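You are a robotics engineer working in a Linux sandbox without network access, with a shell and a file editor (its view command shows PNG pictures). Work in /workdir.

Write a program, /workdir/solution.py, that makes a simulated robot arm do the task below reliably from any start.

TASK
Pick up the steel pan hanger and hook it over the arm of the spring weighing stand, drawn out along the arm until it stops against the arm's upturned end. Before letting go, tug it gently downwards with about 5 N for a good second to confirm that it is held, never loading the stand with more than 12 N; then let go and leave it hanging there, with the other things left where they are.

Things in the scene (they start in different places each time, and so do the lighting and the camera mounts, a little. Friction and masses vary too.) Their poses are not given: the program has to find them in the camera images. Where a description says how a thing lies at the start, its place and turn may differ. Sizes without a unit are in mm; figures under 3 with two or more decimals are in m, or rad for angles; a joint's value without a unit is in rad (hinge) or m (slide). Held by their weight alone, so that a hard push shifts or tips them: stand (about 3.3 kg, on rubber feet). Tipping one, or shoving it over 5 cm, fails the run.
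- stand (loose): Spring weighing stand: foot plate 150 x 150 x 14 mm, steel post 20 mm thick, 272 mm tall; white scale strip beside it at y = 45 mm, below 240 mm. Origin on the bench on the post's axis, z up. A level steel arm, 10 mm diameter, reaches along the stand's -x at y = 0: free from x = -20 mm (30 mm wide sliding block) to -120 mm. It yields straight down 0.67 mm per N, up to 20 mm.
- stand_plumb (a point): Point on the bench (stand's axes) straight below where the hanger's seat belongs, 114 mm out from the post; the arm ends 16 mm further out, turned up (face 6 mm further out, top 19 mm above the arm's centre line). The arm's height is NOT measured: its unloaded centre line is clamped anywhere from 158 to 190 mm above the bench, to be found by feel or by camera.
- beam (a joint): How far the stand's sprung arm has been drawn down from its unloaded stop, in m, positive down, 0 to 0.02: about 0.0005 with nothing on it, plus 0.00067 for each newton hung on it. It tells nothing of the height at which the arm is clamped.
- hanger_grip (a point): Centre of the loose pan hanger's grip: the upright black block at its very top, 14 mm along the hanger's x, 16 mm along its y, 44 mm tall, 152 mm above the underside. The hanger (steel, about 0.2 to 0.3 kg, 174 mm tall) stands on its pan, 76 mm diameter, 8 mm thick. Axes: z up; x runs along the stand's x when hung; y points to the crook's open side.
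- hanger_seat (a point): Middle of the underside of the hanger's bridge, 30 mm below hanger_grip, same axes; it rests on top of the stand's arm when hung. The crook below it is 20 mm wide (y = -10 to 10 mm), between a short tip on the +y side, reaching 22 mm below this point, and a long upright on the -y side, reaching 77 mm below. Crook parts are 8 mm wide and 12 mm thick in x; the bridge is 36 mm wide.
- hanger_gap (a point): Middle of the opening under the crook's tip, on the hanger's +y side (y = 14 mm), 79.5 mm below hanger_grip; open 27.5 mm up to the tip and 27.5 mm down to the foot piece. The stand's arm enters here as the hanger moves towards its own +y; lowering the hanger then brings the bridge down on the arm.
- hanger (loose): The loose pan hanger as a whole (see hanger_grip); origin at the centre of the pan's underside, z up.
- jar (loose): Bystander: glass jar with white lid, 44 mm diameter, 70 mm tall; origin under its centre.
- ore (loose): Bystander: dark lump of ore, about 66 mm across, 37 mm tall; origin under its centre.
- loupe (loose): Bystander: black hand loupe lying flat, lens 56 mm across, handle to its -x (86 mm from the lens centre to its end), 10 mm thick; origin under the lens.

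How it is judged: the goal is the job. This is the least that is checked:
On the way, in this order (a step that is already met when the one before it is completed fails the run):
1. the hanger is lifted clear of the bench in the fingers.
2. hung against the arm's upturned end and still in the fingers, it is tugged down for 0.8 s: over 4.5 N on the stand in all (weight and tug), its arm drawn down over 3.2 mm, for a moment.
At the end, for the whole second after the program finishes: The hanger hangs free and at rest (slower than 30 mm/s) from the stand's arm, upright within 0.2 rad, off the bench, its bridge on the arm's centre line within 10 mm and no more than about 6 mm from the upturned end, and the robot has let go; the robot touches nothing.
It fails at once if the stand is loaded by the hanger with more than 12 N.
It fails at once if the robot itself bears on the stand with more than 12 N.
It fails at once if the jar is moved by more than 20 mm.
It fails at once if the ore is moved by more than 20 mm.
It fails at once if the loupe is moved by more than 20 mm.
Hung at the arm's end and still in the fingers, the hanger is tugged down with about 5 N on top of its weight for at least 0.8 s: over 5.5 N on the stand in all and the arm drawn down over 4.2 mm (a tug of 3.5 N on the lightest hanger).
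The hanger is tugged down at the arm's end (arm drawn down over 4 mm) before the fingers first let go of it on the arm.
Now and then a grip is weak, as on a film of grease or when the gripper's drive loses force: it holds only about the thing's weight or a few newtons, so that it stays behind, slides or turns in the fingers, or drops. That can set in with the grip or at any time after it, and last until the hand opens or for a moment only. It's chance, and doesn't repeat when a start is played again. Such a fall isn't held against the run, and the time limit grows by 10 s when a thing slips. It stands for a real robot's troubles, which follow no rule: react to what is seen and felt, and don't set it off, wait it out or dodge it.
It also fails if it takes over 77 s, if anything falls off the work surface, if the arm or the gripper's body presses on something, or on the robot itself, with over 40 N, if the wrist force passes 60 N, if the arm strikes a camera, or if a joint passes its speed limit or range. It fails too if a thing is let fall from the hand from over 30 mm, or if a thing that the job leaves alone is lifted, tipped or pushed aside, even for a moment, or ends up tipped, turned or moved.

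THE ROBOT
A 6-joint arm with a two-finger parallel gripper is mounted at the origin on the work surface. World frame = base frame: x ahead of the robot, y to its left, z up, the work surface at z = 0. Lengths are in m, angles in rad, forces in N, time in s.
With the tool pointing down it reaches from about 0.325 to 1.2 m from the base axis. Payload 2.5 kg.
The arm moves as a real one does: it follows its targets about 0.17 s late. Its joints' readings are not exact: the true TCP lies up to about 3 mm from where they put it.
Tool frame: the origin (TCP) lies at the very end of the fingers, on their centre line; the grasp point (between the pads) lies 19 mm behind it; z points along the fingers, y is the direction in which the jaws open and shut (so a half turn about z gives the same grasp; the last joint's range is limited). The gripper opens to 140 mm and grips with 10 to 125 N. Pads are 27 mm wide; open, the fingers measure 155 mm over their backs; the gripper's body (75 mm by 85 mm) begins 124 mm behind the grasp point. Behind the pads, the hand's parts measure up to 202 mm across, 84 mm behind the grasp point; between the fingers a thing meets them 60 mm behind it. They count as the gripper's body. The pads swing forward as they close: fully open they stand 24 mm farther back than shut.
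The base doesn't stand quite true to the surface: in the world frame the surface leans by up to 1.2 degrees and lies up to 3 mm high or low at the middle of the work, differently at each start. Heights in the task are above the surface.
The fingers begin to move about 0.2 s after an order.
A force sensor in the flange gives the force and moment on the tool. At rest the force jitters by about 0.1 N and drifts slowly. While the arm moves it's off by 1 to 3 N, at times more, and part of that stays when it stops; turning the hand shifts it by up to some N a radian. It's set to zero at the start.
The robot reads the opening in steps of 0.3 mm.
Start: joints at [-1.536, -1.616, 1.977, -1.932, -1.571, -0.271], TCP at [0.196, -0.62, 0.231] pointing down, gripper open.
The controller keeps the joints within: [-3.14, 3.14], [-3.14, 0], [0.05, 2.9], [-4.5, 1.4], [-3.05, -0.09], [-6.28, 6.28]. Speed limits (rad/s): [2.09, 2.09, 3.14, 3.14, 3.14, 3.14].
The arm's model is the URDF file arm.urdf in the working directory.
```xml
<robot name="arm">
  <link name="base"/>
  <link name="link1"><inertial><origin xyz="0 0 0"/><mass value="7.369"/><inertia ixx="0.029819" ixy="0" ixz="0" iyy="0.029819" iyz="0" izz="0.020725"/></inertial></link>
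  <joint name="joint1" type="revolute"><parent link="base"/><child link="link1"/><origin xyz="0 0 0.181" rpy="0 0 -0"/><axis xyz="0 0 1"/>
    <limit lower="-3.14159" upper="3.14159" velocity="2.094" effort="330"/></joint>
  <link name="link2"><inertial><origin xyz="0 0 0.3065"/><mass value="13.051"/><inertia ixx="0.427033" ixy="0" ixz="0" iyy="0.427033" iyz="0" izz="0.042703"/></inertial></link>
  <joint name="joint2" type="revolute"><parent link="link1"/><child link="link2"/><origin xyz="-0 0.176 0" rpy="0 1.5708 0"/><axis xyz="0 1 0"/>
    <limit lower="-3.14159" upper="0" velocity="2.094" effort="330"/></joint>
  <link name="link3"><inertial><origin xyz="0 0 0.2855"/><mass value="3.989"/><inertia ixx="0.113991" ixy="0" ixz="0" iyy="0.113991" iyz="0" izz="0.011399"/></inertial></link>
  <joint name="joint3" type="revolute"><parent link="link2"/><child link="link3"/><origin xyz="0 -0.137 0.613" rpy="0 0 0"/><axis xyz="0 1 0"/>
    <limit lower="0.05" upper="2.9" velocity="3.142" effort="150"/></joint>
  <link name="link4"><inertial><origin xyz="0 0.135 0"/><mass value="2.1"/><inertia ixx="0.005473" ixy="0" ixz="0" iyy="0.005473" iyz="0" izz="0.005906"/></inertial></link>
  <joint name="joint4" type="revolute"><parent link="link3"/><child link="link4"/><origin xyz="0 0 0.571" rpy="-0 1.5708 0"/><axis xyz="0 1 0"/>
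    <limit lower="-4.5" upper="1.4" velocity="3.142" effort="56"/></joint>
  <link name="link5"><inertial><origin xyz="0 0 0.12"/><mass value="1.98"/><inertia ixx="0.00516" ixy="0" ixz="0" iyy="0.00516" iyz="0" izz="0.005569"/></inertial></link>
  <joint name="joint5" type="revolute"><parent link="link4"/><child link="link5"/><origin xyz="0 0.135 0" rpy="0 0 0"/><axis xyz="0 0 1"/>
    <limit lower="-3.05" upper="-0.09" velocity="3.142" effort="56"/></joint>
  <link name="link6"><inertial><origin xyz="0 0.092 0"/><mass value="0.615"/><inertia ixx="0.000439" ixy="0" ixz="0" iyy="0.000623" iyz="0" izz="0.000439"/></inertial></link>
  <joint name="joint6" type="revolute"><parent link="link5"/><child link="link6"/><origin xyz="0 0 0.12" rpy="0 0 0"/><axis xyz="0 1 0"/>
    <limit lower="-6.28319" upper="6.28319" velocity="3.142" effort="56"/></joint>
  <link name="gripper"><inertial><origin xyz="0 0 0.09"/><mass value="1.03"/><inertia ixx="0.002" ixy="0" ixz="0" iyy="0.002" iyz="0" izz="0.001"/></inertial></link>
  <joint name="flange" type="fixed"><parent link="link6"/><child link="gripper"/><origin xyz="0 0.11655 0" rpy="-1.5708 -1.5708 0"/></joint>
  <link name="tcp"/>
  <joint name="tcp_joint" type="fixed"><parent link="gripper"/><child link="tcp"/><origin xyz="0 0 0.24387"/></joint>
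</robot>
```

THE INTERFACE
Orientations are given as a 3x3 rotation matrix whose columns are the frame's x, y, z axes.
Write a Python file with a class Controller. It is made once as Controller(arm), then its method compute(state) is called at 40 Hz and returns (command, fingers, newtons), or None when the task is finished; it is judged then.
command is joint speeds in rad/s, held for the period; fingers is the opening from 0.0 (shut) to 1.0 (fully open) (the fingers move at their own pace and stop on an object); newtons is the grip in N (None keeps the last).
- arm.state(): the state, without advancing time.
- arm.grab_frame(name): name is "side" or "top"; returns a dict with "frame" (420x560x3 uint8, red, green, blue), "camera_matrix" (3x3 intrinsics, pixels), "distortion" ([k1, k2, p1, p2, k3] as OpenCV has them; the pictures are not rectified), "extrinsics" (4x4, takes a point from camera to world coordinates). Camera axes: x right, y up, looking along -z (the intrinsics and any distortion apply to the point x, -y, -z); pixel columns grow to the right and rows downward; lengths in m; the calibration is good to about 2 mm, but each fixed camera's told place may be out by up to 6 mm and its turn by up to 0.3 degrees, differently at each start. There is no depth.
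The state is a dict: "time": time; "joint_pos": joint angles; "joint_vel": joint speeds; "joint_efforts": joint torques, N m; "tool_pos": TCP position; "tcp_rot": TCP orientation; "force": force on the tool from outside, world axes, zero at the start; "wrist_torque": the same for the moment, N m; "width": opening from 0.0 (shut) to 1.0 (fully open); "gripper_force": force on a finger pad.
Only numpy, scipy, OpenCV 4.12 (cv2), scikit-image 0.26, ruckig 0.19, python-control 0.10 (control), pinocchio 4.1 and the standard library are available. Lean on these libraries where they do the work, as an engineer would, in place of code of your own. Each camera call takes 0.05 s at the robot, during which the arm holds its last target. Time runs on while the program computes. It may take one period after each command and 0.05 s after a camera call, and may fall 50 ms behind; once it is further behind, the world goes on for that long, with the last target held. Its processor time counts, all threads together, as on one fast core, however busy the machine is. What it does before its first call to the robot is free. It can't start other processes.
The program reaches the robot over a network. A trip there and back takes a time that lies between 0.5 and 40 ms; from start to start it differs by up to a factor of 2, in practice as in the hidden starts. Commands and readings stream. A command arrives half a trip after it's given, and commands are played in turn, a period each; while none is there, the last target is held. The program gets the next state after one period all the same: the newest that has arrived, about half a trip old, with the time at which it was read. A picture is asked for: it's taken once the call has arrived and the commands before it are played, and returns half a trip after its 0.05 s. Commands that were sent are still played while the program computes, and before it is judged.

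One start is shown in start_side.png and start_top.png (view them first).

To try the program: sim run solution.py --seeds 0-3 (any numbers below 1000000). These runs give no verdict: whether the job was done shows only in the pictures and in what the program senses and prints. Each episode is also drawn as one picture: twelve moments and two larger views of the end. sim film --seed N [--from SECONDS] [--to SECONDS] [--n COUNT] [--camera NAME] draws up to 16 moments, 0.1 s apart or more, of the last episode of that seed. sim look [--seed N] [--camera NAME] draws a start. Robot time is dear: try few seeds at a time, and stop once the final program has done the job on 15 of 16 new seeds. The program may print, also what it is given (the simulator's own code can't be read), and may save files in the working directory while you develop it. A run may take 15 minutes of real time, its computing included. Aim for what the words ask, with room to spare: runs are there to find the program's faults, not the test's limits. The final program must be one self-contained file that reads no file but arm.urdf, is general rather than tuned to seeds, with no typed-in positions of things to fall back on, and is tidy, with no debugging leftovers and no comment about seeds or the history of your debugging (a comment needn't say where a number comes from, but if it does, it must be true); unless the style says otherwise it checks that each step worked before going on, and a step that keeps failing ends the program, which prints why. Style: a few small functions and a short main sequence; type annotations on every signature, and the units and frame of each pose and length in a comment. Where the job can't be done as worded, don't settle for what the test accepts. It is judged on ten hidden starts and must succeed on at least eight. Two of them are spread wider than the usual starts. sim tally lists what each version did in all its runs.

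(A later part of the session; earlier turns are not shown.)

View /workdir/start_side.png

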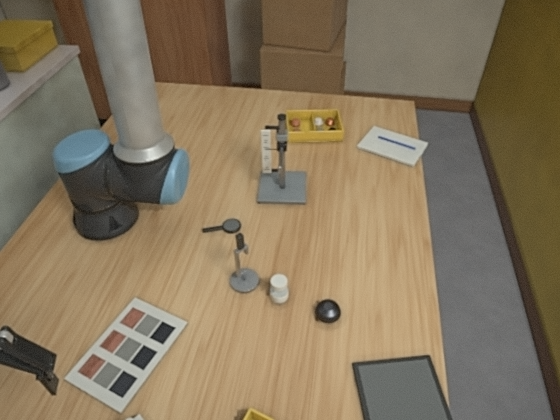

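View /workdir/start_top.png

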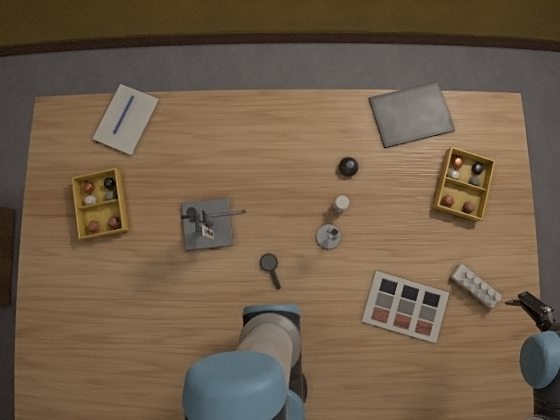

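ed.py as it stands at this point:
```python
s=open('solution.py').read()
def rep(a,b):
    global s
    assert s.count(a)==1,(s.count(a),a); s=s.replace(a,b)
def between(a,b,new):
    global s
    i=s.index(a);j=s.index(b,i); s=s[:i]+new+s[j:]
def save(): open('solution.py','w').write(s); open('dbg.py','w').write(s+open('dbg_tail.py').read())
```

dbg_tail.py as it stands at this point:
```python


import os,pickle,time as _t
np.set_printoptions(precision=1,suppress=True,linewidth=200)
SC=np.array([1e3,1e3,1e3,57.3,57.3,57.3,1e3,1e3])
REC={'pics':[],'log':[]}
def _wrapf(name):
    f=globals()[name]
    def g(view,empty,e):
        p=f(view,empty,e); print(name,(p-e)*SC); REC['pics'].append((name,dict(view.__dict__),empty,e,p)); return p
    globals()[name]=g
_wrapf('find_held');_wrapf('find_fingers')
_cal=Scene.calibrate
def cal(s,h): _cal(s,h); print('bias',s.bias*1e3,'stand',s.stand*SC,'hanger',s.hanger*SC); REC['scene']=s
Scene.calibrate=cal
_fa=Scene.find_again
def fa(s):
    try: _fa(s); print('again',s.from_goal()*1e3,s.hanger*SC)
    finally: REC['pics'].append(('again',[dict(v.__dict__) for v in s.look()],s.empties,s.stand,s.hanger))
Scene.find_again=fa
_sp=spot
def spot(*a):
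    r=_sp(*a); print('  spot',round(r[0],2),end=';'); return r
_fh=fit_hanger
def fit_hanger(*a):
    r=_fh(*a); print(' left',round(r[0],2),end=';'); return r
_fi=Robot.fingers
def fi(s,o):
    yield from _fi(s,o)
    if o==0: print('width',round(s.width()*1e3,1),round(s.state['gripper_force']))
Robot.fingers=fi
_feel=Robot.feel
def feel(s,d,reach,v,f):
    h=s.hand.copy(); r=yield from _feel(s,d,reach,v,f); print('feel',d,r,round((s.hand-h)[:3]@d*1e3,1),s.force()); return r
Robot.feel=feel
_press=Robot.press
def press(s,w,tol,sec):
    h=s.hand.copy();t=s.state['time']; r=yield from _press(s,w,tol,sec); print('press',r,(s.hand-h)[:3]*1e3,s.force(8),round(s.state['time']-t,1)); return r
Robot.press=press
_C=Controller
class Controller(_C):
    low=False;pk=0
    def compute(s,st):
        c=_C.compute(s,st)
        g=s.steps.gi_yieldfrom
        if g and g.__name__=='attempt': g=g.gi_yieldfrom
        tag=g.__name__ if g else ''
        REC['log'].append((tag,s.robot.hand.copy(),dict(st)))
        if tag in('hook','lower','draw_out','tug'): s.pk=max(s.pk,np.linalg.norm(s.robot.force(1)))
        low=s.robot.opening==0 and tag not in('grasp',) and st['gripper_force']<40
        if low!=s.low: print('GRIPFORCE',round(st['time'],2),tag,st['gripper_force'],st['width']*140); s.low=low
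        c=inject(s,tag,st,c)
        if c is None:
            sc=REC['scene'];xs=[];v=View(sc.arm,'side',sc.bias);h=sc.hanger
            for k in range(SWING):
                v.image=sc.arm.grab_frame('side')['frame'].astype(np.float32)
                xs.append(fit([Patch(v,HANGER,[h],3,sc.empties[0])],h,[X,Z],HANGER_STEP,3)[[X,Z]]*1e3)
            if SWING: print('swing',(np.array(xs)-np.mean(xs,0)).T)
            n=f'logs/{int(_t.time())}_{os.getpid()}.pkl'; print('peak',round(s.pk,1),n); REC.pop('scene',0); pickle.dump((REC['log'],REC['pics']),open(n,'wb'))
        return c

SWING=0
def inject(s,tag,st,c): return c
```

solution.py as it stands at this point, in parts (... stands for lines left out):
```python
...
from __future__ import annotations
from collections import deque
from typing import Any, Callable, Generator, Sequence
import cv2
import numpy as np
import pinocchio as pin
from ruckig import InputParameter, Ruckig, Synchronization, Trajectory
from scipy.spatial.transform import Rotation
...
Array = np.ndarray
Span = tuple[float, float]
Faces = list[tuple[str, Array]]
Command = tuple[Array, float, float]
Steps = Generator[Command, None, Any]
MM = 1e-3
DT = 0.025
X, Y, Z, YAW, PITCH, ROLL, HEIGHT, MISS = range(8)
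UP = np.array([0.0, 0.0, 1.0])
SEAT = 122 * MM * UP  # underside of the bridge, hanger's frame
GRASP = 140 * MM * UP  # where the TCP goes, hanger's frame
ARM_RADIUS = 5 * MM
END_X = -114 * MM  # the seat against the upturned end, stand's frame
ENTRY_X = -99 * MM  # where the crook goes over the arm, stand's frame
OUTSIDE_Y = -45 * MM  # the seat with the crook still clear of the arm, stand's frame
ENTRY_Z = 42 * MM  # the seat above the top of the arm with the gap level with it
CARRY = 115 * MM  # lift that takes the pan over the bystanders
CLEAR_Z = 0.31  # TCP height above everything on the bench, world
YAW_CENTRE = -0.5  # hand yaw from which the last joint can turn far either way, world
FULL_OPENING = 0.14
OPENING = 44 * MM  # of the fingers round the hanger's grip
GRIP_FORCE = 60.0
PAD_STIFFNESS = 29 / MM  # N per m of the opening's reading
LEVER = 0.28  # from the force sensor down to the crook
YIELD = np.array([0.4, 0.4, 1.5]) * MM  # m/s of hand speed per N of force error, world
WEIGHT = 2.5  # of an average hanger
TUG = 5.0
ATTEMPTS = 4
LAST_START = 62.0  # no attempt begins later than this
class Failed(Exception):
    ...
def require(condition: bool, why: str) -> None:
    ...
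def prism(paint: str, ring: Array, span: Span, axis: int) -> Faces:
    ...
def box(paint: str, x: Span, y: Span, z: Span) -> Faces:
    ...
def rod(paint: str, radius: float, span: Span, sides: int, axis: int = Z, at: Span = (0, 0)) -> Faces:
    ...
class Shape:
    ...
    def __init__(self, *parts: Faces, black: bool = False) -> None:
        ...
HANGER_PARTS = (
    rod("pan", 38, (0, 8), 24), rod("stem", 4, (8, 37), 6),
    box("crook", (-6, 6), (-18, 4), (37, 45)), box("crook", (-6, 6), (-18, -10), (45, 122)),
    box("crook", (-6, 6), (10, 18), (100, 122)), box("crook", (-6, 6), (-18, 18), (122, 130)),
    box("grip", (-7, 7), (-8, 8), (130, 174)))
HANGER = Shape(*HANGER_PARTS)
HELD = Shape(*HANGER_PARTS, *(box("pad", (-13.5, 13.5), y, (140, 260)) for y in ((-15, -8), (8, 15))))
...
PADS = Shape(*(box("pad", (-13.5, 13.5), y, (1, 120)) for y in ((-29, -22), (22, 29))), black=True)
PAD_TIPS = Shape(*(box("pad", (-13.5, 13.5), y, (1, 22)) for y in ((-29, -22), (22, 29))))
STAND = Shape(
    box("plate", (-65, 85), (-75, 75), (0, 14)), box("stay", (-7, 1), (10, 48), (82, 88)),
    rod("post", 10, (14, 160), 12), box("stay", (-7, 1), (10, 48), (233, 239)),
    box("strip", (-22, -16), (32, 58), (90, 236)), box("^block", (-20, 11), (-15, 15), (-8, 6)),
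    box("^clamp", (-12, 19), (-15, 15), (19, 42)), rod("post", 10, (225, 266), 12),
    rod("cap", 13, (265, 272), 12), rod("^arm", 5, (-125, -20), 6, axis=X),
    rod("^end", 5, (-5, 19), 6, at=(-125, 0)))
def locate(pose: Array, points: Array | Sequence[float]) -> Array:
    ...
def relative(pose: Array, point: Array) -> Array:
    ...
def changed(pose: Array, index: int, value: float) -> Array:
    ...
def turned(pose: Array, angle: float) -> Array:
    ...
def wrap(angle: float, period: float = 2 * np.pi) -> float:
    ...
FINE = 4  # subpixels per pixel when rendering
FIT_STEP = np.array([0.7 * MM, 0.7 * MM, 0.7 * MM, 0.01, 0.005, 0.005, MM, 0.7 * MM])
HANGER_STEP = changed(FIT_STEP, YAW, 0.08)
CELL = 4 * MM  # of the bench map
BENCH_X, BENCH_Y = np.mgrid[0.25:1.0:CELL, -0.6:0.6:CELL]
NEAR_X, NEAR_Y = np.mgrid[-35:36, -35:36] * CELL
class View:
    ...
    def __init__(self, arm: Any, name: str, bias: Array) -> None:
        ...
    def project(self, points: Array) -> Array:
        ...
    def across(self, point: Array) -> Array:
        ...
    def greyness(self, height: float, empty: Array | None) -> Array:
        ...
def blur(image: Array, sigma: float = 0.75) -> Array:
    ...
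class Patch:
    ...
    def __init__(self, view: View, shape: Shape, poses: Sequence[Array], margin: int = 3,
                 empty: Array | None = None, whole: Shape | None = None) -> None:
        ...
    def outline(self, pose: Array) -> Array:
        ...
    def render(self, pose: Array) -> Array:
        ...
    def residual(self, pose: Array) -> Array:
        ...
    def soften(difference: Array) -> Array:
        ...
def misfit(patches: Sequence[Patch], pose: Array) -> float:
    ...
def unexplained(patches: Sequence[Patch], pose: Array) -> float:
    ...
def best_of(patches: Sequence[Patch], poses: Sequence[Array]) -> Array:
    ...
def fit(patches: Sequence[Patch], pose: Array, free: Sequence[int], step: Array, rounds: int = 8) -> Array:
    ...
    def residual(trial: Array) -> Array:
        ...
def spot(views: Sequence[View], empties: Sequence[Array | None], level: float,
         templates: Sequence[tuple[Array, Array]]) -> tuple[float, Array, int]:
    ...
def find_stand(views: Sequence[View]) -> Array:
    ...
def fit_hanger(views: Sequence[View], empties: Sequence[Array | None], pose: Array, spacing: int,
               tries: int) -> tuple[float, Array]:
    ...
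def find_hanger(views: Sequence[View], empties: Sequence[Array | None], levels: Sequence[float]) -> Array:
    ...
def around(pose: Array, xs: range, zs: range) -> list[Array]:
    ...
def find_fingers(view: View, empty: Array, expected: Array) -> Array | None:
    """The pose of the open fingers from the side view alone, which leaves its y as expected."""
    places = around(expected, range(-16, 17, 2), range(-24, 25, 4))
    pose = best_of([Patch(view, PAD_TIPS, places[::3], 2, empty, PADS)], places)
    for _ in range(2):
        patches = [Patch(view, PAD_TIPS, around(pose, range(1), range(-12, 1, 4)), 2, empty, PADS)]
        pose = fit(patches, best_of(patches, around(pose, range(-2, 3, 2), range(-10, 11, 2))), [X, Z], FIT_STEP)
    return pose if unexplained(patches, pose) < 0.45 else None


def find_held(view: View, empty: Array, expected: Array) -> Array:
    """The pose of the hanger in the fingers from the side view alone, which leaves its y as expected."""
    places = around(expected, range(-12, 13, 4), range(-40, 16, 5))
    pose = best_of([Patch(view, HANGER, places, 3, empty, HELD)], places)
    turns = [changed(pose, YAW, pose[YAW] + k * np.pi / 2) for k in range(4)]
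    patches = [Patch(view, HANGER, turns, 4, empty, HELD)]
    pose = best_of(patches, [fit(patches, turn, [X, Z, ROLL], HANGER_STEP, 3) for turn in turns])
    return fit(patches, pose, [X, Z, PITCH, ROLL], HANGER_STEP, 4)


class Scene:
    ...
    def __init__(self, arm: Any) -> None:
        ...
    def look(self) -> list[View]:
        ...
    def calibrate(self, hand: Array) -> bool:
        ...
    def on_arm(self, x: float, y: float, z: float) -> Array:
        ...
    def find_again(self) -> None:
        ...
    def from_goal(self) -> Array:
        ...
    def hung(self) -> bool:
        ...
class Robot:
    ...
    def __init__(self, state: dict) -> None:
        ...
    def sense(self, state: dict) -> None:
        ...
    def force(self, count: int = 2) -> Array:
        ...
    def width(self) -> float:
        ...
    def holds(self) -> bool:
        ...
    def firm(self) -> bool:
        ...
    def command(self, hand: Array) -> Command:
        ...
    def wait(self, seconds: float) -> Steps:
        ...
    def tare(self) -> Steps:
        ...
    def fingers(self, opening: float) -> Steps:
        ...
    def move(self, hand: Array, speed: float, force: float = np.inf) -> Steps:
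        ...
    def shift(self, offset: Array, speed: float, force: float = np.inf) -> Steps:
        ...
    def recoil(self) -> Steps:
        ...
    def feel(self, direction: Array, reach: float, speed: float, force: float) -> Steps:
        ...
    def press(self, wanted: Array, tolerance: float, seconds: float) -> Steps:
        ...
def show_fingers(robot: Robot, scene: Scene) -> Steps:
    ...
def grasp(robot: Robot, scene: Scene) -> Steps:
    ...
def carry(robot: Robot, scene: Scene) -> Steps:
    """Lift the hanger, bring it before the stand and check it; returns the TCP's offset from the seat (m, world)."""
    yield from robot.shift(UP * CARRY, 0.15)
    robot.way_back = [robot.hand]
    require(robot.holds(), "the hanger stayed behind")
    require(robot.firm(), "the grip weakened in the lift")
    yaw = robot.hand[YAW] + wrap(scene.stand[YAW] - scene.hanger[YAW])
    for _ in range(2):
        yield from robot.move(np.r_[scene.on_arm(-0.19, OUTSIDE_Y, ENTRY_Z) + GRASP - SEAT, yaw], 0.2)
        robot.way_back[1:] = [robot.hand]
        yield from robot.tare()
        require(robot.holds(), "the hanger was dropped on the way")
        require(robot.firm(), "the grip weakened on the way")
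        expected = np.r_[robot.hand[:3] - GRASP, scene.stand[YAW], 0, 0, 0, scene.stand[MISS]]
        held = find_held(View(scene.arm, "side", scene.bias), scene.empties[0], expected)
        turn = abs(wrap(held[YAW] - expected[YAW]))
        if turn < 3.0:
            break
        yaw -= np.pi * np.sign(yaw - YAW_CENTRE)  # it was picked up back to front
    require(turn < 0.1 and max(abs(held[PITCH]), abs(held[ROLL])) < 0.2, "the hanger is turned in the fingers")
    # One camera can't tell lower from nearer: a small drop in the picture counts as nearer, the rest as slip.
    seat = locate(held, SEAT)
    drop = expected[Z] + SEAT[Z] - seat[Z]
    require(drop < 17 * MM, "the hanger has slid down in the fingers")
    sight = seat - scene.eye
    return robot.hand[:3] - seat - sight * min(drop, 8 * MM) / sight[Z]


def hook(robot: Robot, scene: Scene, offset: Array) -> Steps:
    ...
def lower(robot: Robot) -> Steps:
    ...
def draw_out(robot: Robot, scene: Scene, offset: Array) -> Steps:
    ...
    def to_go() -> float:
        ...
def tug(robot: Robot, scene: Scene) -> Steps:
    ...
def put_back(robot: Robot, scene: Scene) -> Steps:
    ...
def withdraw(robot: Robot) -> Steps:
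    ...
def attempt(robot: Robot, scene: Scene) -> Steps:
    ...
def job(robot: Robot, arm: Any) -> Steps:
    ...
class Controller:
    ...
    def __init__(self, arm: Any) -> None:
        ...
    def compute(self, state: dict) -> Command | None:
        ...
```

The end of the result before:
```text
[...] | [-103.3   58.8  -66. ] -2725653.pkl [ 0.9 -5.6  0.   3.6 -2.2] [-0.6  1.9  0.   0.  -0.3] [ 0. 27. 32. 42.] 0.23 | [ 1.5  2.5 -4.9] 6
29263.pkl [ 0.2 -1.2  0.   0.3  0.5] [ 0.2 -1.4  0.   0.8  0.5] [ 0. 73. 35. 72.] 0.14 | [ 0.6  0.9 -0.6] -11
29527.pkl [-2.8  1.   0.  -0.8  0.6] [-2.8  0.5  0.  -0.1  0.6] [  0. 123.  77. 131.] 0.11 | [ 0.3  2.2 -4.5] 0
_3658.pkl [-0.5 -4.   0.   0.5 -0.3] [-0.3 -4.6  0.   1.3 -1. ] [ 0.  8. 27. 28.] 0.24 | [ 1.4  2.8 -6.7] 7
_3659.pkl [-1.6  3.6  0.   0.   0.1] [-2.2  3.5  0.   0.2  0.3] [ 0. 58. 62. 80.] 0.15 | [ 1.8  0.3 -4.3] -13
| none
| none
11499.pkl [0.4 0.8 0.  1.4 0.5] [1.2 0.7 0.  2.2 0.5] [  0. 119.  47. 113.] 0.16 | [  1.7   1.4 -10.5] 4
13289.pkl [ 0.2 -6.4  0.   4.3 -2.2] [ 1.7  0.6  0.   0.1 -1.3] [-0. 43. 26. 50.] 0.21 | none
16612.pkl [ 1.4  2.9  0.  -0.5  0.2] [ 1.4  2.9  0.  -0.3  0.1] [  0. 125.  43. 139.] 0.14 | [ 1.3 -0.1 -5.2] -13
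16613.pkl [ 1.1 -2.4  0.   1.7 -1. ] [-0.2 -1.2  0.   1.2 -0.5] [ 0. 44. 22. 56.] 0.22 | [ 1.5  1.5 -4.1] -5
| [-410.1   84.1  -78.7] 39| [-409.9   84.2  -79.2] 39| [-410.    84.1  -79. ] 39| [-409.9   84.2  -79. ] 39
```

```bash
cd /workdir; python - <<'E'
from ed import *
rep("unexplained(patches, pose) < 0.45","unexplained(patches, pose) < 0.5")
rep('''    turns = [changed(pose, YAW, pose[YAW] + k * np.pi / 2) for k in range(4)]
    patches = [Patch(view, HANGER, turns, 4''','''    turns = [pose, changed(pose, YAW, pose[YAW] + np.pi)]
    patches = [Patch(view, HANGER, turns, 4''')
rep('''        turn = abs(wrap(held[YAW] - expected[YAW]))
        if turn < 3.0:
            break
        yaw -= np.pi * np.sign(yaw - YAW_CENTRE)  # it was picked up back to front
    require(turn < 0.1 and max(''','''        if abs(wrap(held[YAW] - expected[YAW])) < np.pi / 2:
            break
        yaw -= np.pi * np.sign(yaw - YAW_CENTRE)  # it was picked up back to front
    else:
        raise Failed("the crook's open side can't be made out")
    require(max(''')
save()
d=open('dbg.py').read()
open('dbg_soft.py','w').write(d+'''
T=[]
def inject(s,tag,st,c):
    if tag=='put_back': T.append(1)
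    if c and tag=='carry' and not T and len(s.robot.way_back): return c[0],c[1],10.
    return c
''')
open('dbg_flip.py','w').write(d+'''
_si=Scene.__init__
def si(s,a): _si(s,a); s.hanger=turned(s.hanger,np.pi)
Scene.__init__=si
''')
open('dbg_rehang.py','w').write(d+'''
_do=draw_out;N=[]
def draw_out(r,s,o):
    if not N:
        N.append(1); r.way_back=[]; yield from r.press(UP*2.5,.8,.3); raise Failed('injected')
    yield from _do(r,s,o)
''')
E
sim run dbg_soft.py --seeds 18; sim run dbg_flip.py --seeds 19; sim run dbg_rehang.py --seeds 20; cat solution.py
```

```text
seed 18: ran (34.07 s, 2.89 s of it while the program computed)
  peaks (forces smoothed over 0.04 s; joint_speed as a share of its limit): {'wrist_N': 4.88, 'joint_speed': 0.47}
  printed:
      spot 0.91;  spot 0.9; left 0.17; left 0.17;find_fingers [0.9 0.  9.5 0.  0.  0.  0.  0. ]
    bias [-0.1  2.1  6.7] stand [622.5 197.    5.1  77.3  -0.6  -0.7 191.2   0.8] hanger [ 425.8 -295.8   -5.8  118.3    0.3   -1.2    0.    -0.6]
    width 16.3 58
    find_held [-0.8  0.   0.9  0.   0.  -0.8  0.   0. ]
    feel [-1.   0.2 -0. ] True 10.3 [ 1.7 -0.4 -0.3]
    feel [-0. -0. -1.] True 52.0 [-0.7 -0.1  4.1]
    feel [-0.2 -1.  -0. ] True 7.1 [ 0.4  2.2 -0.7]
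    feel [-0.2 -1.  -0. ] True 0.2 [ 0.7  2.5 -0.9]
    press True [-0.4  0.4 -8.1] [0.  0.5 7.5] 2.6
    press True [0.3 0.2 4.3] [0.4 0.2 2.7] 1.2
      spot 0.41; left 0.22;  spot 0.79; left 0.14; left 0.15;again [ 3.3  1.  -6.4] [597.9  88.7  71.9  70.1  -0.9  -1.4   0.    0.3]
    The hanger hangs at the arm's end.
    peak 7.8 logs/1799222477_23474.pkl
seed 18 drawn, picture: /workdir/pics/film_43_18.png
1 run
seed 19: ran (39.73 s, 3.16 s of it while the program computed)
  peaks (forces smoothed over 0.04 s; joint_speed as a share of its limit): {'wrist_N': 4.52, 'joint_speed': 0.53}
  printed:
      spot 0.9;  spot 0.86; left 0.18; left 0.18;find_fingers [ 2.3  0.  -0.   0.   0.   0.   0.   0. ]
    bias [ 1.4  4.9 -5.1] stand [648.9 260.    3.7  76.5   0.2  -0.8 173.1  -0.9] hanger [ 542.1 -164.6   -5.8 -148.3    0.8    0.1    0.    -1.9]
    width 16.3 59
    find_held [  1.6   0.    4.4 180.   -1.8   1.6   0.    0. ]
    find_held [ 2.1  0.   5.6  0.   0.2 -1.3  0.   0. ]
    feel [-1.   0.2 -0. ] True 9.4 [ 1.9 -0.5 -0.8]
    feel [-0. -0. -1.] True 53.7 [-1.1 -0.3  4.7]
    feel [-0.2 -1.   0. ] True 6.4 [ 0.5  2.  -0. ]
    feel [-0.2 -1.   0. ] True 0.3 [0.7 2.4 0.6]
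    press True [-0.4  0.3 -7.7] [0.1 0.4 7.5] 2.7
    press True [0.3 0.2 3.8] [0.5 0.2 2.8] 1.2
      spot 0.51; left 0.28;  spot 0.63; left 0.28; left 0.28;again [ 4.3  1.3 -9.8] [623.7 149.5  50.4  76.6   1.9  -2.3   0.   -0.4]
    The hanger hangs at the arm's end.
    peak 7.8 logs/1799222536_25180.pkl
seed 19 drawn, picture: /workdir/pics/film_44_19.png
1 run
seed 20: ran (54.31 s, 4.26 s of it while the program computed)
  peaks (forces smoothed over 0.04 s; joint_speed as a share of its limit): {'wrist_N': 4.63, 'joint_speed': 0.49}
  printed:
      spot 0.92;  spot 0.9; left 0.13; left 0.14;find_fingers [-0.2  0.  -6.4  0.   0.   0.   0.   0. ]
    bias [ 0.1 -0.8 -5.5] stand [518.7 161.4  -2.1  92.7   1.4  -1.1 174.5   0. ] hanger [ 446.  -195.1    2.3  307.8   -1.4    0.1    0.     1. ]
    width 16.1 14
    width 16.0 58
    find_held [-0.8  0.  -3.9  0.   0.   0.2  0.   0. ]
    feel [-1. -0. -0.] True 7.5 [2.1 0.1 0.6]
    feel [-0. -0. -1.] True 46.4 [-0.6 -0.1  4.4]
    press True [-0. -0.  0.] [-0.2 -0.1  2.4] 0.3
    23.2 s: injected
      spot 0.43; left 0.35;  spot 0.5; left 0.27; left 0.29;again [20.1 -0.6 -9.1] [519.1  63.4  48.8  66.4   3.8  -1.    0.   -0. ]
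    width 15.9 19
    width 16.3 58
    feel [-0. -0. -1.] True 7.2 [-0.6 -0.1  3.7]
    feel [ 0. -1.  0.] True 16.2 [-0.1  1.7  0.8]
    feel [ 0. -1.  0.] True 0.4 [0.3 2.7 1.4]
    press True [-0.4  0.7 -7.5] [-0.1  0.5  7.5] 2.6
    press True [0.2 0.2 3.5] [0.3 0.3 3. ] 1.1
      spot 0.5; left 0.29;  spot 0.62; left 0.26; left 0.28;again [ 2.1 -1.  -7.6] [521.   46.3  50.7  82.9   3.5  -0.2   0.    0.9]
    The hanger hangs at the arm's end.
    peak 7.9 logs/1799222618_27117.pkl
seed 20 drawn, picture: /workdir/pics/film_45_20.png
1 run
"""Hook the pan hanger over the weighing stand's arm, draw it out, tug it and let go.

Units are m, rad, N and s, and the frame is the world's, unless a comment says otherwise.
A *pose* is [x, y, z, yaw, pitch, roll, height, miss]. Height is that of the stand's arm above the
bench, unused for other things; miss is half the two cameras' disagreement along x.
A *hand pose* is [x, y, z, yaw] of the TCP with the fingers pointing straight down.
"""
from __future__ import annotations

from collections import deque
from typing import Any, Callable, Generator, Sequence

import cv2
import numpy as np
import pinocchio as pin
from ruckig import InputParameter, Ruckig, Synchronization, Trajectory
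from scipy.spatial.transform import Rotation

cv2.setNumThreads(1)

Array = np.ndarray
Span = tuple[float, float]
Faces = list[tuple[str, Array]]
Command = tuple[Array, float, float]
Steps = Generator[Command, None, Any]

MM = 1e-3
DT = 0.025
X, Y, Z, YAW, PITCH, ROLL, HEIGHT, MISS = range(8)
UP = np.array([0.0, 0.0, 1.0])

SEAT = 122 * MM * UP  # underside of the bridge, hanger's frame
GRASP = 140 * MM * UP  # where the TCP goes, hanger's frame
ARM_RADIUS = 5 * MM
END_X = -114 * MM  # the seat against the upturned end, stand's frame
ENTRY_X = -99 * MM  # where the crook goes over the arm, stand's frame
OUTSIDE_Y = -45 * MM  # the seat with the crook still clear of the arm, stand's frame
ENTRY_Z = 42 * MM  # the seat above the top of the arm with the gap level with it
CARRY = 115 * MM  # lift that takes the pan over the bystanders
CLEAR_Z = 0.31  # TCP height above everything on the bench, world
YAW_CENTRE = -0.5  # hand yaw from which the last joint can turn far either way, world
FULL_OPENING = 0.14
OPENING = 44 * MM  # of the fingers round the hanger's grip
GRIP_FORCE = 60.0
PAD_STIFFNESS = 29 / MM  # N per m of the opening's reading
LEVER = 0.28  # from the force sensor down to the crook
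YIELD = np.array([0.4, 0.4, 1.5]) * MM  # m/s of hand speed per N of force error, world
WEIGHT = 2.5  # of an average hanger
TUG = 5.0
ATTEMPTS = 4
LAST_START = 62.0  # no attempt begins later than this


class Failed(Exception):
    """A step did not work."""


def require(condition: bool, why: str) -> None:
    """Fail the step unless the condition holds."""
    if not condition:
        raise Failed(why)


# ---------------------------------------------------------------- shapes

def prism(paint: str, ring: Array, span: Span, axis: int) -> Faces:
    """Faces (shade name, corners in m) of an outline drawn out along an axis; sizes in mm."""
    n = len(ring)
    low, high = (np.roll(np.c_[ring, np.full(n, s)], axis + 1, 1) * MM for s in span)
    walls = [(f"{paint} {i * min(n, 6) // n}", np.array([low[i - 1], low[i], high[i], high[i - 1]]))
             for i in range(n)]
    return [(f"{paint} low", low[::-1]), (f"{paint} high", high), *walls]


def box(paint: str, x: Span, y: Span, z: Span) -> Faces:
    """A box between the given bounds (mm, the thing's frame), trimmed by what the renderer spills."""
    (x0, x1), (y0, y1) = np.array([x, y]) + [0.7, -0.7]
    return prism(paint, np.array([[x0, y0], [x1, y0], [x1, y1], [x0, y1]]), z, Z)


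def rod(paint: str, radius: float, span: Span, sides: int, axis: int = Z, at: Span = (0, 0)) -> Faces:
    """A round bar along an axis (mm, the thing's frame)."""
    turn = np.arange(sides) * 2 * np.pi / sides
    return prism(paint, radius * np.c_[np.cos(turn), np.sin(turn)] + at, span, axis)


class Shape:
    """Convex parts in painting order. Parts named ^... are measured from the height of the stand's arm."""

    def __init__(self, *parts: Faces, black: bool = False) -> None:
        self.black = black
        faces = [face for part in parts for face in part]
        self.shade = (np.unique([name for name, _ in faces], return_inverse=True)[1] + 1).tolist()
        self.corners = np.vstack([corners for _, corners in faces])  # m, the thing's frame
        self.ends = np.cumsum([len(corners) for _, corners in faces])
        self.starts = np.r_[0, self.ends[:-1]]
        self.lift = np.outer([name[0] == "^" for name, corners in faces for _ in corners], UP)


HANGER_PARTS = (
    rod("pan", 38, (0, 8), 24), rod("stem", 4, (8, 37), 6),
    box("crook", (-6, 6), (-18, 4), (37, 45)), box("crook", (-6, 6), (-18, -10), (45, 122)),
    box("crook", (-6, 6), (10, 18), (100, 122)), box("crook", (-6, 6), (-18, 18), (122, 130)),
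    box("grip", (-7, 7), (-8, 8), (130, 174)))
HANGER = Shape(*HANGER_PARTS)
HELD = Shape(*HANGER_PARTS, *(box("pad", (-13.5, 13.5), y, (140, 260)) for y in ((-15, -8), (8, 15))))
# The pads at OPENING, in the frame of a hand pose, and just their ends.
PADS = Shape(*(box("pad", (-13.5, 13.5), y, (1, 120)) for y in ((-29, -22), (22, 29))), black=True)
PAD_TIPS = Shape(*(box("pad", (-13.5, 13.5), y, (1, 22)) for y in ((-29, -22), (22, 29))))
STAND = Shape(
    box("plate", (-65, 85), (-75, 75), (0, 14)), box("stay", (-7, 1), (10, 48), (82, 88)),
    rod("post", 10, (14, 160), 12), box("stay", (-7, 1), (10, 48), (233, 239)),
    box("strip", (-22, -16), (32, 58), (90, 236)), box("^block", (-20, 11), (-15, 15), (-8, 6)),
    box("^clamp", (-12, 19), (-15, 15), (19, 42)), rod("post", 10, (225, 266), 12),
    rod("cap", 13, (265, 272), 12), rod("^arm", 5, (-125, -20), 6, axis=X),
    rod("^end", 5, (-5, 19), 6, at=(-125, 0)))


def locate(pose: Array, points: Array | Sequence[float]) -> Array:
    """World position (m) of points given in a thing's frame (m)."""
    return Rotation.from_euler("ZYX", pose[YAW:HEIGHT]).apply(points) + pose[:3]


def relative(pose: Array, point: Array) -> Array:
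    """Position in a thing's frame (m) of a point given in the world (m)."""
    return Rotation.from_euler("ZYX", pose[YAW:HEIGHT]).inv().apply(point - pose[:3])


def changed(pose: Array, index: int, value: float) -> Array:
    """A copy of a pose with one entry replaced."""
    return np.where(np.arange(len(pose)) == index, value, pose)


def turned(pose: Array, angle: float) -> Array:
    """A copy of a pose turned about the thing's own z."""
    rotation = Rotation.from_euler("ZYX", pose[YAW:HEIGHT]) * Rotation.from_rotvec(angle * UP)
    return np.r_[pose[:YAW], rotation.as_euler("ZYX"), pose[HEIGHT:]]


def wrap(angle: float, period: float = 2 * np.pi) -> float:
    """The equivalent angle nearest to zero."""
    return (angle + period / 2) % period - period / 2


# ---------------------------------------------------------------- vision

FINE = 4  # subpixels per pixel when rendering
FIT_STEP = np.array([0.7 * MM, 0.7 * MM, 0.7 * MM, 0.01, 0.005, 0.005, MM, 0.7 * MM])
HANGER_STEP = changed(FIT_STEP, YAW, 0.08)
CELL = 4 * MM  # of the bench map
BENCH_X, BENCH_Y = np.mgrid[0.25:1.0:CELL, -0.6:0.6:CELL]
NEAR_X, NEAR_Y = np.mgrid[-35:36, -35:36] * CELL


class View:
    """The mean of a few pictures from one camera, with its calibration."""

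    def __init__(self, arm: Any, name: str, bias: Array) -> None:
        """bias (m, world) is how far off the cameras place things; it is taken out here."""
        shots = [arm.grab_frame(name) for _ in range(3)]
        self.image = np.mean([shot["frame"] for shot in shots], 0, dtype=np.float32)
        self.matrix, self.distortion = shots[0]["camera_matrix"], shots[0]["distortion"]
        self.centre = shots[0]["extrinsics"][:3, 3] - bias  # m, world
        self.axes = shots[0]["extrinsics"][:3, :3] * [1, -1, -1]
        self.miss = np.array([1.0 if name == "side" else -1.0, 0.0, 0.0])

    def project(self, points: Array) -> Array:
        """Pixels of world points (m)."""
        local = (points - self.centre) @ self.axes
        flat = local[..., :2] / local[..., 2:]
        r2 = (flat ** 2).sum(-1, keepdims=True)
        k1, k2, _, _, k3 = self.distortion
        return flat * (1 + r2 * (k1 + r2 * (k2 + r2 * k3))) * np.diag(self.matrix)[:2] + self.matrix[:2, 2]

    def across(self, point: Array) -> Array:
        """Matrix that keeps the part of an offset lying across the line of sight to a point (m)."""
        ray = (point - self.centre) / np.linalg.norm(point - self.centre)
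        return np.eye(3) - np.outer(ray, ray)

    def greyness(self, height: float, empty: Array | None) -> Array:
        """Map of the level plane at a height (m): 1 for grey things not in the empty picture, 0 for wood."""
        pixels = self.project(np.dstack([BENCH_X, BENCH_Y, np.full_like(BENCH_X, height)])).astype(np.float32)
        flat = cv2.remap(self.image, pixels, None, cv2.INTER_LINEAR, borderMode=cv2.BORDER_REPLICATE)
        warmth = np.clip(600 * (flat[..., 0] - flat[..., 2]) / (flat.sum(2) + 20), 0, 255)
        wood = np.maximum(cv2.medianBlur(warmth.astype(np.uint8), 91), 0.7 * np.median(warmth))
        grey = np.clip(2 - 2.5 * warmth / wood, 0, 1)
        if empty is not None:
            change = abs(flat - cv2.remap(empty, pixels, None, cv2.INTER_LINEAR)).max(2)
            grey *= np.clip(change / 5 - 1, 0, 1)
        return grey.astype(np.float32)


def blur(image: Array, sigma: float = 0.75) -> Array:
    """Soften an image by sigma pixels."""
    return cv2.GaussianBlur(image, (5, 5), sigma)


class Patch:
    """The part of a view that a shape may cover, for comparing with renderings of the shape."""

    def __init__(self, view: View, shape: Shape, poses: Sequence[Array], margin: int = 3,
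                 empty: Array | None = None, whole: Shape | None = None) -> None:
        """Covers the shape in all the poses, and a margin (pixels).

        Without an empty picture the background is painted in. If the shape is only part of what is
        seen there, the whole is rendered in its place.
        """
        self.view, self.shape = view, shape
        pixels = np.vstack([self.outline(pose) for pose in poses]).astype(int)
        self.corner = np.maximum(pixels.min(0) - margin - 4, 0)
        far = pixels.max(0) + margin + 5
        self.window = np.s_[self.corner[1]:far[1], self.corner[0]:far[0]]
        crop = view.image[self.window]
        self.rows, self.cols = crop.shape[:2]
        row, col = np.indices((self.rows * FINE, self.cols * FINE)) // FINE
        self.pixel = (row * self.cols + col).ravel()
        mask = np.any([self.render(pose) for pose in poses], 0)[FINE // 2::FINE, FINE // 2::FINE]
        mask = cv2.dilate(mask.astype(np.uint8), cv2.getStructuringElement(cv2.MORPH_ELLIPSE, (2 * margin + 1,) * 2))
        if empty is None:
            self.background = cv2.inpaint(crop.round().astype(np.uint8), mask, 3, cv2.INPAINT_TELEA)
        else:
            light = np.clip(100 * (crop + 1) / (empty[self.window] + 1), 0, 255)  # %, follows the robot's shadow
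            self.background = empty[self.window] * cv2.medianBlur(light.round().astype(np.uint8), 41) / 100
        self.inside = np.flatnonzero(mask)
        self.behind = blur(self.background.astype(np.float32)).reshape(-1, 3)[self.inside]
        self.seen = blur(crop).reshape(-1, 3)[self.inside]
        self.shape = whole or shape
        self.brightest = 0.6 * self.behind.mean(0) if self.shape.black else 300

    def outline(self, pose: Array) -> Array:
        """Pixels of the shape's corners."""
        corners = locate(pose, self.shape.corners + self.shape.lift * pose[HEIGHT])
        return self.view.project(corners + self.view.miss * pose[MISS])

    def render(self, pose: Array) -> Array:
        """The shade number seen in each subpixel, 0 for the background."""
< truncated lines 299-496 >
...tand, locate(self.hanger, SEAT)) - relative(self.stand, self.on_arm(END_X, 0, 0))

    def hung(self) -> bool:
        """Whether the hanger was last seen on the arm."""
        x, y, z = self.from_goal()
        return bool(-10 * MM < x < 0.1 and abs(y) < 10 * MM and abs(z) < 20 * MM)


# ---------------------------------------------------------------- motion

class Robot:
    """Straight-line moves of the downward hand; each is a generator of commands."""

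    def __init__(self, state: dict) -> None:
        self.model = pin.buildModelFromUrdf("arm.urdf")
        self.data = self.model.createData()
        self.tcp = self.model.getFrameId("tcp")
        self.joints = np.array(state["joint_pos"])  # the target that the commands add up to
        rot = state["tcp_rot"]
        self.hand = np.r_[state["tool_pos"], np.arctan2(rot[1, 0], rot[0, 0])]  # target hand pose
        self.home = self.hand.copy()
        self.opening = FULL_OPENING  # m
        self.way_back: list[Array] = []  # hand poses from above the hanger's place to where it is now
        self.forces: deque[Array] = deque(maxlen=10)
        self.zero = np.zeros(3)
        self.sense(state)

    def sense(self, state: dict) -> None:
        """Take in a new state. Level forces come from the moment, which is far steadier than the force."""
        self.state = state
        moment = state["wrist_torque"]
        self.forces.append(np.array([-moment[Y] / LEVER, moment[X] / LEVER, state["force"][Z]]))

    def force(self, count: int = 2) -> Array:
        """Mean of the latest readings of the force on the hand since the last tare (N, world)."""
        return np.mean(list(self.forces)[-count:], 0) - self.zero

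    def width(self) -> float:
        """The gap between the pads (m), allowing for their give under the grip force."""
        return FULL_OPENING * self.state["width"] + self.state["gripper_force"] / PAD_STIFFNESS

    def holds(self) -> bool:
        """Whether the fingers are shut on something about as thick as the hanger's grip."""
        return self.opening == 0 and 10 * MM < self.width() < 22 * MM

    def firm(self) -> bool:
        """Whether the pads press about as hard as they were told to."""
        return self.state["gripper_force"] > 0.8 * GRIP_FORCE

    def command(self, hand: Array) -> Command:
        """The command that takes the target to a nearby hand pose in one period."""
        rot = pin.rpy.rpyToMatrix(np.pi, 0.0, hand[YAW])
        joints = self.joints.copy()
        for _ in range(3):
            jacobian = pin.computeFrameJacobian(self.model, self.data, joints, self.tcp, pin.LOCAL_WORLD_ALIGNED)
            now = pin.updateFramePlacement(self.model, self.data, self.tcp)
            joints += np.linalg.solve(jacobian, np.r_[hand[:3] - now.translation, pin.log3(rot @ now.rotation.T)])
        speeds = (joints - self.joints) / DT
        self.joints, self.hand = joints, np.array(hand)
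        return speeds, self.opening / FULL_OPENING, GRIP_FORCE

    def wait(self, seconds: float) -> Steps:
        """Hold still."""
        for _ in range(round(seconds / DT)):
            yield self.command(self.hand)

    def tare(self) -> Steps:
        """Come to rest and count forces from there."""
        yield from self.wait(0.5)
        self.zero = np.mean(self.forces, 0)

    def fingers(self, opening: float) -> Steps:
        """Bring the fingers gently to an opening (m)."""
        start = self.width()
        for self.opening in np.linspace(start, opening, 2 + int(abs(opening - start) / (0.06 * DT))):
            yield self.command(self.hand)
        yield from self.wait(0.4)

    def move(self, hand: Array, speed: float, force: float = np.inf) -> Steps:
        """Go straight to a hand pose at up to a speed (m/s) per axis; a level force over the limit (N) fails."""
        plan, path = InputParameter(4), Trajectory(4)
        plan.current_position, plan.target_position = list(self.hand), list(hand)
        plan.max_velocity = [speed] * 3 + [1.4]
        plan.max_acceleration = [0.8] * 3 + [4.0]
        plan.max_jerk = [5.0] * 3 + [25.0]
        plan.synchronization = Synchronization.Phase
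        Ruckig(4).calculate(plan, path)
        for time in np.arange(DT, path.duration + DT, DT):
            yield self.command(np.array(path.at_time(min(time, path.duration))[0]))
            if np.linalg.norm(self.force()[:2]) > force:
                yield from self.recoil()
                raise Failed("something is in the way")

    def shift(self, offset: Array, speed: float, force: float = np.inf) -> Steps:
        """Move by an offset (m, world) without turning."""
        yield from self.move(self.hand + np.r_[offset, 0], speed, force)

    def recoil(self) -> Steps:
        """Take the target back to where the lagging arm was when it felt something."""
        for hand in np.linspace(self.hand, np.r_[self.state["tool_pos"], self.hand[YAW]], 3)[1:]:
            yield self.command(hand)

    def feel(self, direction: Array, reach: float, speed: float, force: float) -> Steps:
        """Creep (m/s) along a direction (world) for up to reach (m); returns whether it met the force (N).

        A snag across the direction stops it too.
        """
        for _ in range(round(reach / speed / DT)):
            yield self.command(self.hand + np.r_[direction * speed * DT, 0])
            ahead = -self.force() @ direction
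            if ahead > force or np.linalg.norm(self.force() + ahead * direction) > 5.0:
                yield from self.recoil()
                return ahead > force
        return False

    def press(self, wanted: Array, tolerance: float, seconds: float) -> Steps:
        """Servo the force on the hand (N, world); returns whether its z kept within tolerance (N) for that long."""
        start, steady = self.hand[Z], 0.0
        for _ in range(round(10 / DT)):
            speed = np.clip((self.force() - wanted) * YIELD, -8 * MM, 8 * MM)
            yield self.command(self.hand + np.r_[speed * DT, 0])
            steady = steady + DT if abs(self.force(6)[Z] - wanted[Z]) < tolerance else 0.0
            if steady >= seconds or abs(self.hand[Z] - start) > 55 * MM:
                break
        return steady >= seconds


# ---------------------------------------------------------------- the job

def show_fingers(robot: Robot, scene: Scene) -> Steps:
    """Hold the fingers above the hanger, edge-on to the side camera, and calibrate on them."""
    robot.opening = OPENING
    for higher in (0.0, 0.04, 0.08):  # each has another background
        above = locate(scene.hanger, GRASP) + (CARRY + higher) * UP
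        x, y, _ = scene.eye - above
        yield from robot.move(np.r_[above, np.arctan2(y, x)], 0.4)
        yield from robot.wait(0.35)
        if scene.calibrate(robot.hand):
            return
    raise Failed("the side camera does not see the fingers")


def grasp(robot: Robot, scene: Scene) -> Steps:
    """Shut the fingers squarely on the hanger's grip, across its y."""
    x, y, _ = scene.from_goal()
    require(scene.hung() or np.hypot(min(x + 16 * MM, 0), y) > 38 * MM, "the hanger stands too close under the arm")
    if scene.hung():
        scene.hanger = turned(scene.hanger, scene.stand[YAW] - scene.hanger[YAW])
    for _ in range(4):
        hand = np.r_[locate(scene.hanger, GRASP), YAW_CENTRE + wrap(scene.hanger[YAW] - YAW_CENTRE, np.pi)]
        if not np.allclose(hand, robot.hand):
            above = max(robot.hand[Z], hand[Z] + 50 * MM)
            for goal, speed in ((changed(robot.hand, Z, above), 0.15), (changed(hand, Z, above), 0.4), (hand, 0.15)):
                yield from robot.move(goal, speed)
        yield from robot.wait(0.1)
        yield from robot.fingers(0.0)
        require(robot.holds(), "the fingers did not shut on the hanger's grip")
        excess = 0.0 if scene.hung() else robot.width() - 16 * MM
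        square = -1.2 * MM < excess < 1.6 * MM
        if square and robot.firm():
            return
        yield from robot.fingers(OPENING)
        if not square:  # too wide is a grip across the block's diagonal, too narrow one across its x
            scene.hanger = turned(scene.hanger, np.pi / 4 if excess > 0 else np.pi / 2)
    raise Failed("no firm, square grip was to be had")


def carry(robot: Robot, scene: Scene) -> Steps:
    """Lift the hanger, bring it before the stand and check it; returns the TCP's offset from the seat (m, world)."""
    yield from robot.shift(UP * CARRY, 0.15)
    robot.way_back = [robot.hand]
    require(robot.holds(), "the hanger stayed behind")
    require(robot.firm(), "the grip weakened in the lift")
    yaw = robot.hand[YAW] + wrap(scene.stand[YAW] - scene.hanger[YAW])
    for _ in range(2):
        yield from robot.move(np.r_[scene.on_arm(-0.19, OUTSIDE_Y, ENTRY_Z) + GRASP - SEAT, yaw], 0.2)
        robot.way_back[1:] = [robot.hand]
        yield from robot.tare()
        require(robot.holds(), "the hanger was dropped on the way")
        require(robot.firm(), "the grip weakened on the way")
        expected = np.r_[robot.hand[:3] - GRASP, scene.stand[YAW], 0, 0, 0, scene.stand[MISS]]
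        held = find_held(View(scene.arm, "side", scene.bias), scene.empties[0], expected)
        if abs(wrap(held[YAW] - expected[YAW])) < np.pi / 2:
            break
        yaw -= np.pi * np.sign(yaw - YAW_CENTRE)  # it was picked up back to front
    else:
        raise Failed("the crook's open side can't be made out")
    require(max(abs(held[PITCH]), abs(held[ROLL])) < 0.2, "the hanger is turned in the fingers")
    # One camera can't tell lower from nearer: a small drop in the picture counts as nearer, the rest as slip.
    seat = locate(held, SEAT)
    drop = expected[Z] + SEAT[Z] - seat[Z]
    require(drop < 17 * MM, "the hanger has slid down in the fingers")
    sight = seat - scene.eye
    return robot.hand[:3] - seat - sight * min(drop, 8 * MM) / sight[Z]


def hook(robot: Robot, scene: Scene, offset: Array) -> Steps:
    """Pass the gap over the arm and centre the crook on it by touch. Offset: TCP from seat (m, world)."""
    for y, speed, limit in ((OUTSIDE_Y, 0.15, np.inf), (-3 * MM, 0.05, 3.0)):
        yield from robot.move(np.r_[scene.on_arm(ENTRY_X, y, ENTRY_Z) + offset, robot.hand[YAW]], speed, limit)
        robot.way_back.append(robot.hand)
        require(robot.holds(), "the hanger was dropped beside the arm")
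    yield from robot.wait(0.2)
    require((yield from robot.feel(scene.sideways, 20 * MM, 6 * MM, 0.7)), "the upright did not meet the arm")
    yield from robot.shift(-4.5 * MM * scene.sideways, 0.04)
    robot.way_back[-1] = robot.hand


def lower(robot: Robot) -> Steps:
    """Bring the bridge down on the arm."""
    yield from robot.tare()
    require((yield from robot.feel(-UP, ENTRY_Z + 20 * MM, 14 * MM, 3.0)), "the bridge did not meet the arm")
    yield from robot.wait(0.3)
    require(robot.holds() and robot.force(6)[Z] > 1.0, "the hanger does not bear on the arm")


def draw_out(robot: Robot, scene: Scene, offset: Array) -> Steps:
    """Draw the hanger along the arm to the upturned end. Offset: TCP from seat (m, world)."""
    def to_go() -> float:
        return max(relative(scene.stand, robot.hand[:3] - offset)[X] - END_X, 0.0)

    yield from robot.shift(4 * MM * UP, 0.04)  # takes the weight off the arm
    yield from robot.wait(0.2)
    touched = yield from robot.feel(-scene.inward, to_go() + 22 * MM, 5 * MM, 0.7)
    require(touched and robot.holds(), "the hanger did not meet the arm's end")
    # A light touch may be mere drag, and a weak grip gives way at the end: press on, but not far past it.
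    yield from robot.feel(-scene.inward, to_go() + 4 * MM, 3 * MM, 2.0)
    require(robot.holds(), "the hanger slipped from the fingers on the arm")


def tug(robot: Robot, scene: Scene) -> Steps:
    """Pull down for over a second, keeping to the end, then leave the arm just the hanger's weight."""
    held = yield from robot.press(UP * (WEIGHT + TUG) + 0.5 * scene.inward, 1.0, 1.4)
    require(held and robot.holds(), "the arm did not take the tug")
    require((yield from robot.press(UP * WEIGHT, 0.8, 0.4)), "the tug could not be eased off")


def put_back(robot: Robot, scene: Scene) -> Steps:
    """If the hanger was carried off and is still in the fingers, retrace the way and stand it where it was."""
    if not robot.way_back:
        return
    for leg, hand in reversed(list(enumerate(robot.way_back))):
        if robot.holds():
            yield from robot.move(changed(hand, YAW, robot.hand[YAW]), 0.2 if leg < 2 else 0.05)
    if robot.holds():
        yield from robot.move(changed(robot.hand, Z, scene.hanger[Z] + GRASP[Z] + 35 * MM), 0.15)
        yield from robot.tare()
        yield from robot.feel(-UP, 50 * MM, 12 * MM, 2.5)


def withdraw(robot: Robot) -> Steps:
    """Let go, rise clear and go back out of the cameras' way."""
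    yield from robot.fingers(OPENING)
    yield from robot.move(changed(robot.hand, Z, max(robot.hand[Z], CLEAR_Z)), 0.2)
    robot.way_back = []
    yield from robot.move(changed(robot.home, Z, CLEAR_Z), 0.4)
    yield from robot.wait(0.3)


def attempt(robot: Robot, scene: Scene) -> Steps:
    """Everything done with the hanger in the fingers, from wherever it was last seen."""
    yield from grasp(robot, scene)
    if scene.hung():
        offset = GRASP - SEAT
        yield from robot.shift(8 * MM * UP, 0.04)
    else:
        offset = yield from carry(robot, scene)
        yield from hook(robot, scene, offset)
    yield from lower(robot)
    yield from draw_out(robot, scene, offset)
    yield from tug(robot, scene)


def job(robot: Robot, arm: Any) -> Steps:
    """The main sequence, begun again from a fresh look whenever a step fails."""
    scene = Scene(arm)
    yield from show_fingers(robot, scene)
    for _ in range(ATTEMPTS):
        try:
            yield from attempt(robot, scene)
            yield from withdraw(robot)
            scene.find_again()
            require(scene.hung() and scene.from_goal()[X] < 7 * MM, "the hanger does not hang at the arm's end")
            print("The hanger hangs at the arm's end.")
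            return
        except Failed as why:
            print(f"{robot.state['time']:.1f} s: {why}")
        yield from put_back(robot, scene)
        yield from withdraw(robot)
        require(robot.state["time"] < LAST_START, "no time is left for another attempt")
        scene.find_again()
    raise Failed(f"{ATTEMPTS} attempts failed")


class Controller:
    """Plays the job one period at a time."""

    def __init__(self, arm: Any) -> None:
        self.robot = Robot(arm.state())
        self.steps = job(self.robot, arm)

    def compute(self, state: dict) -> Command | None:
        """The next command, or None once the job is done or given up."""
        self.robot.sense(state)
        try:
            return next(self.steps, None)
        except Failed as why:
            print(f"Giving up: {why}")
            return None
```

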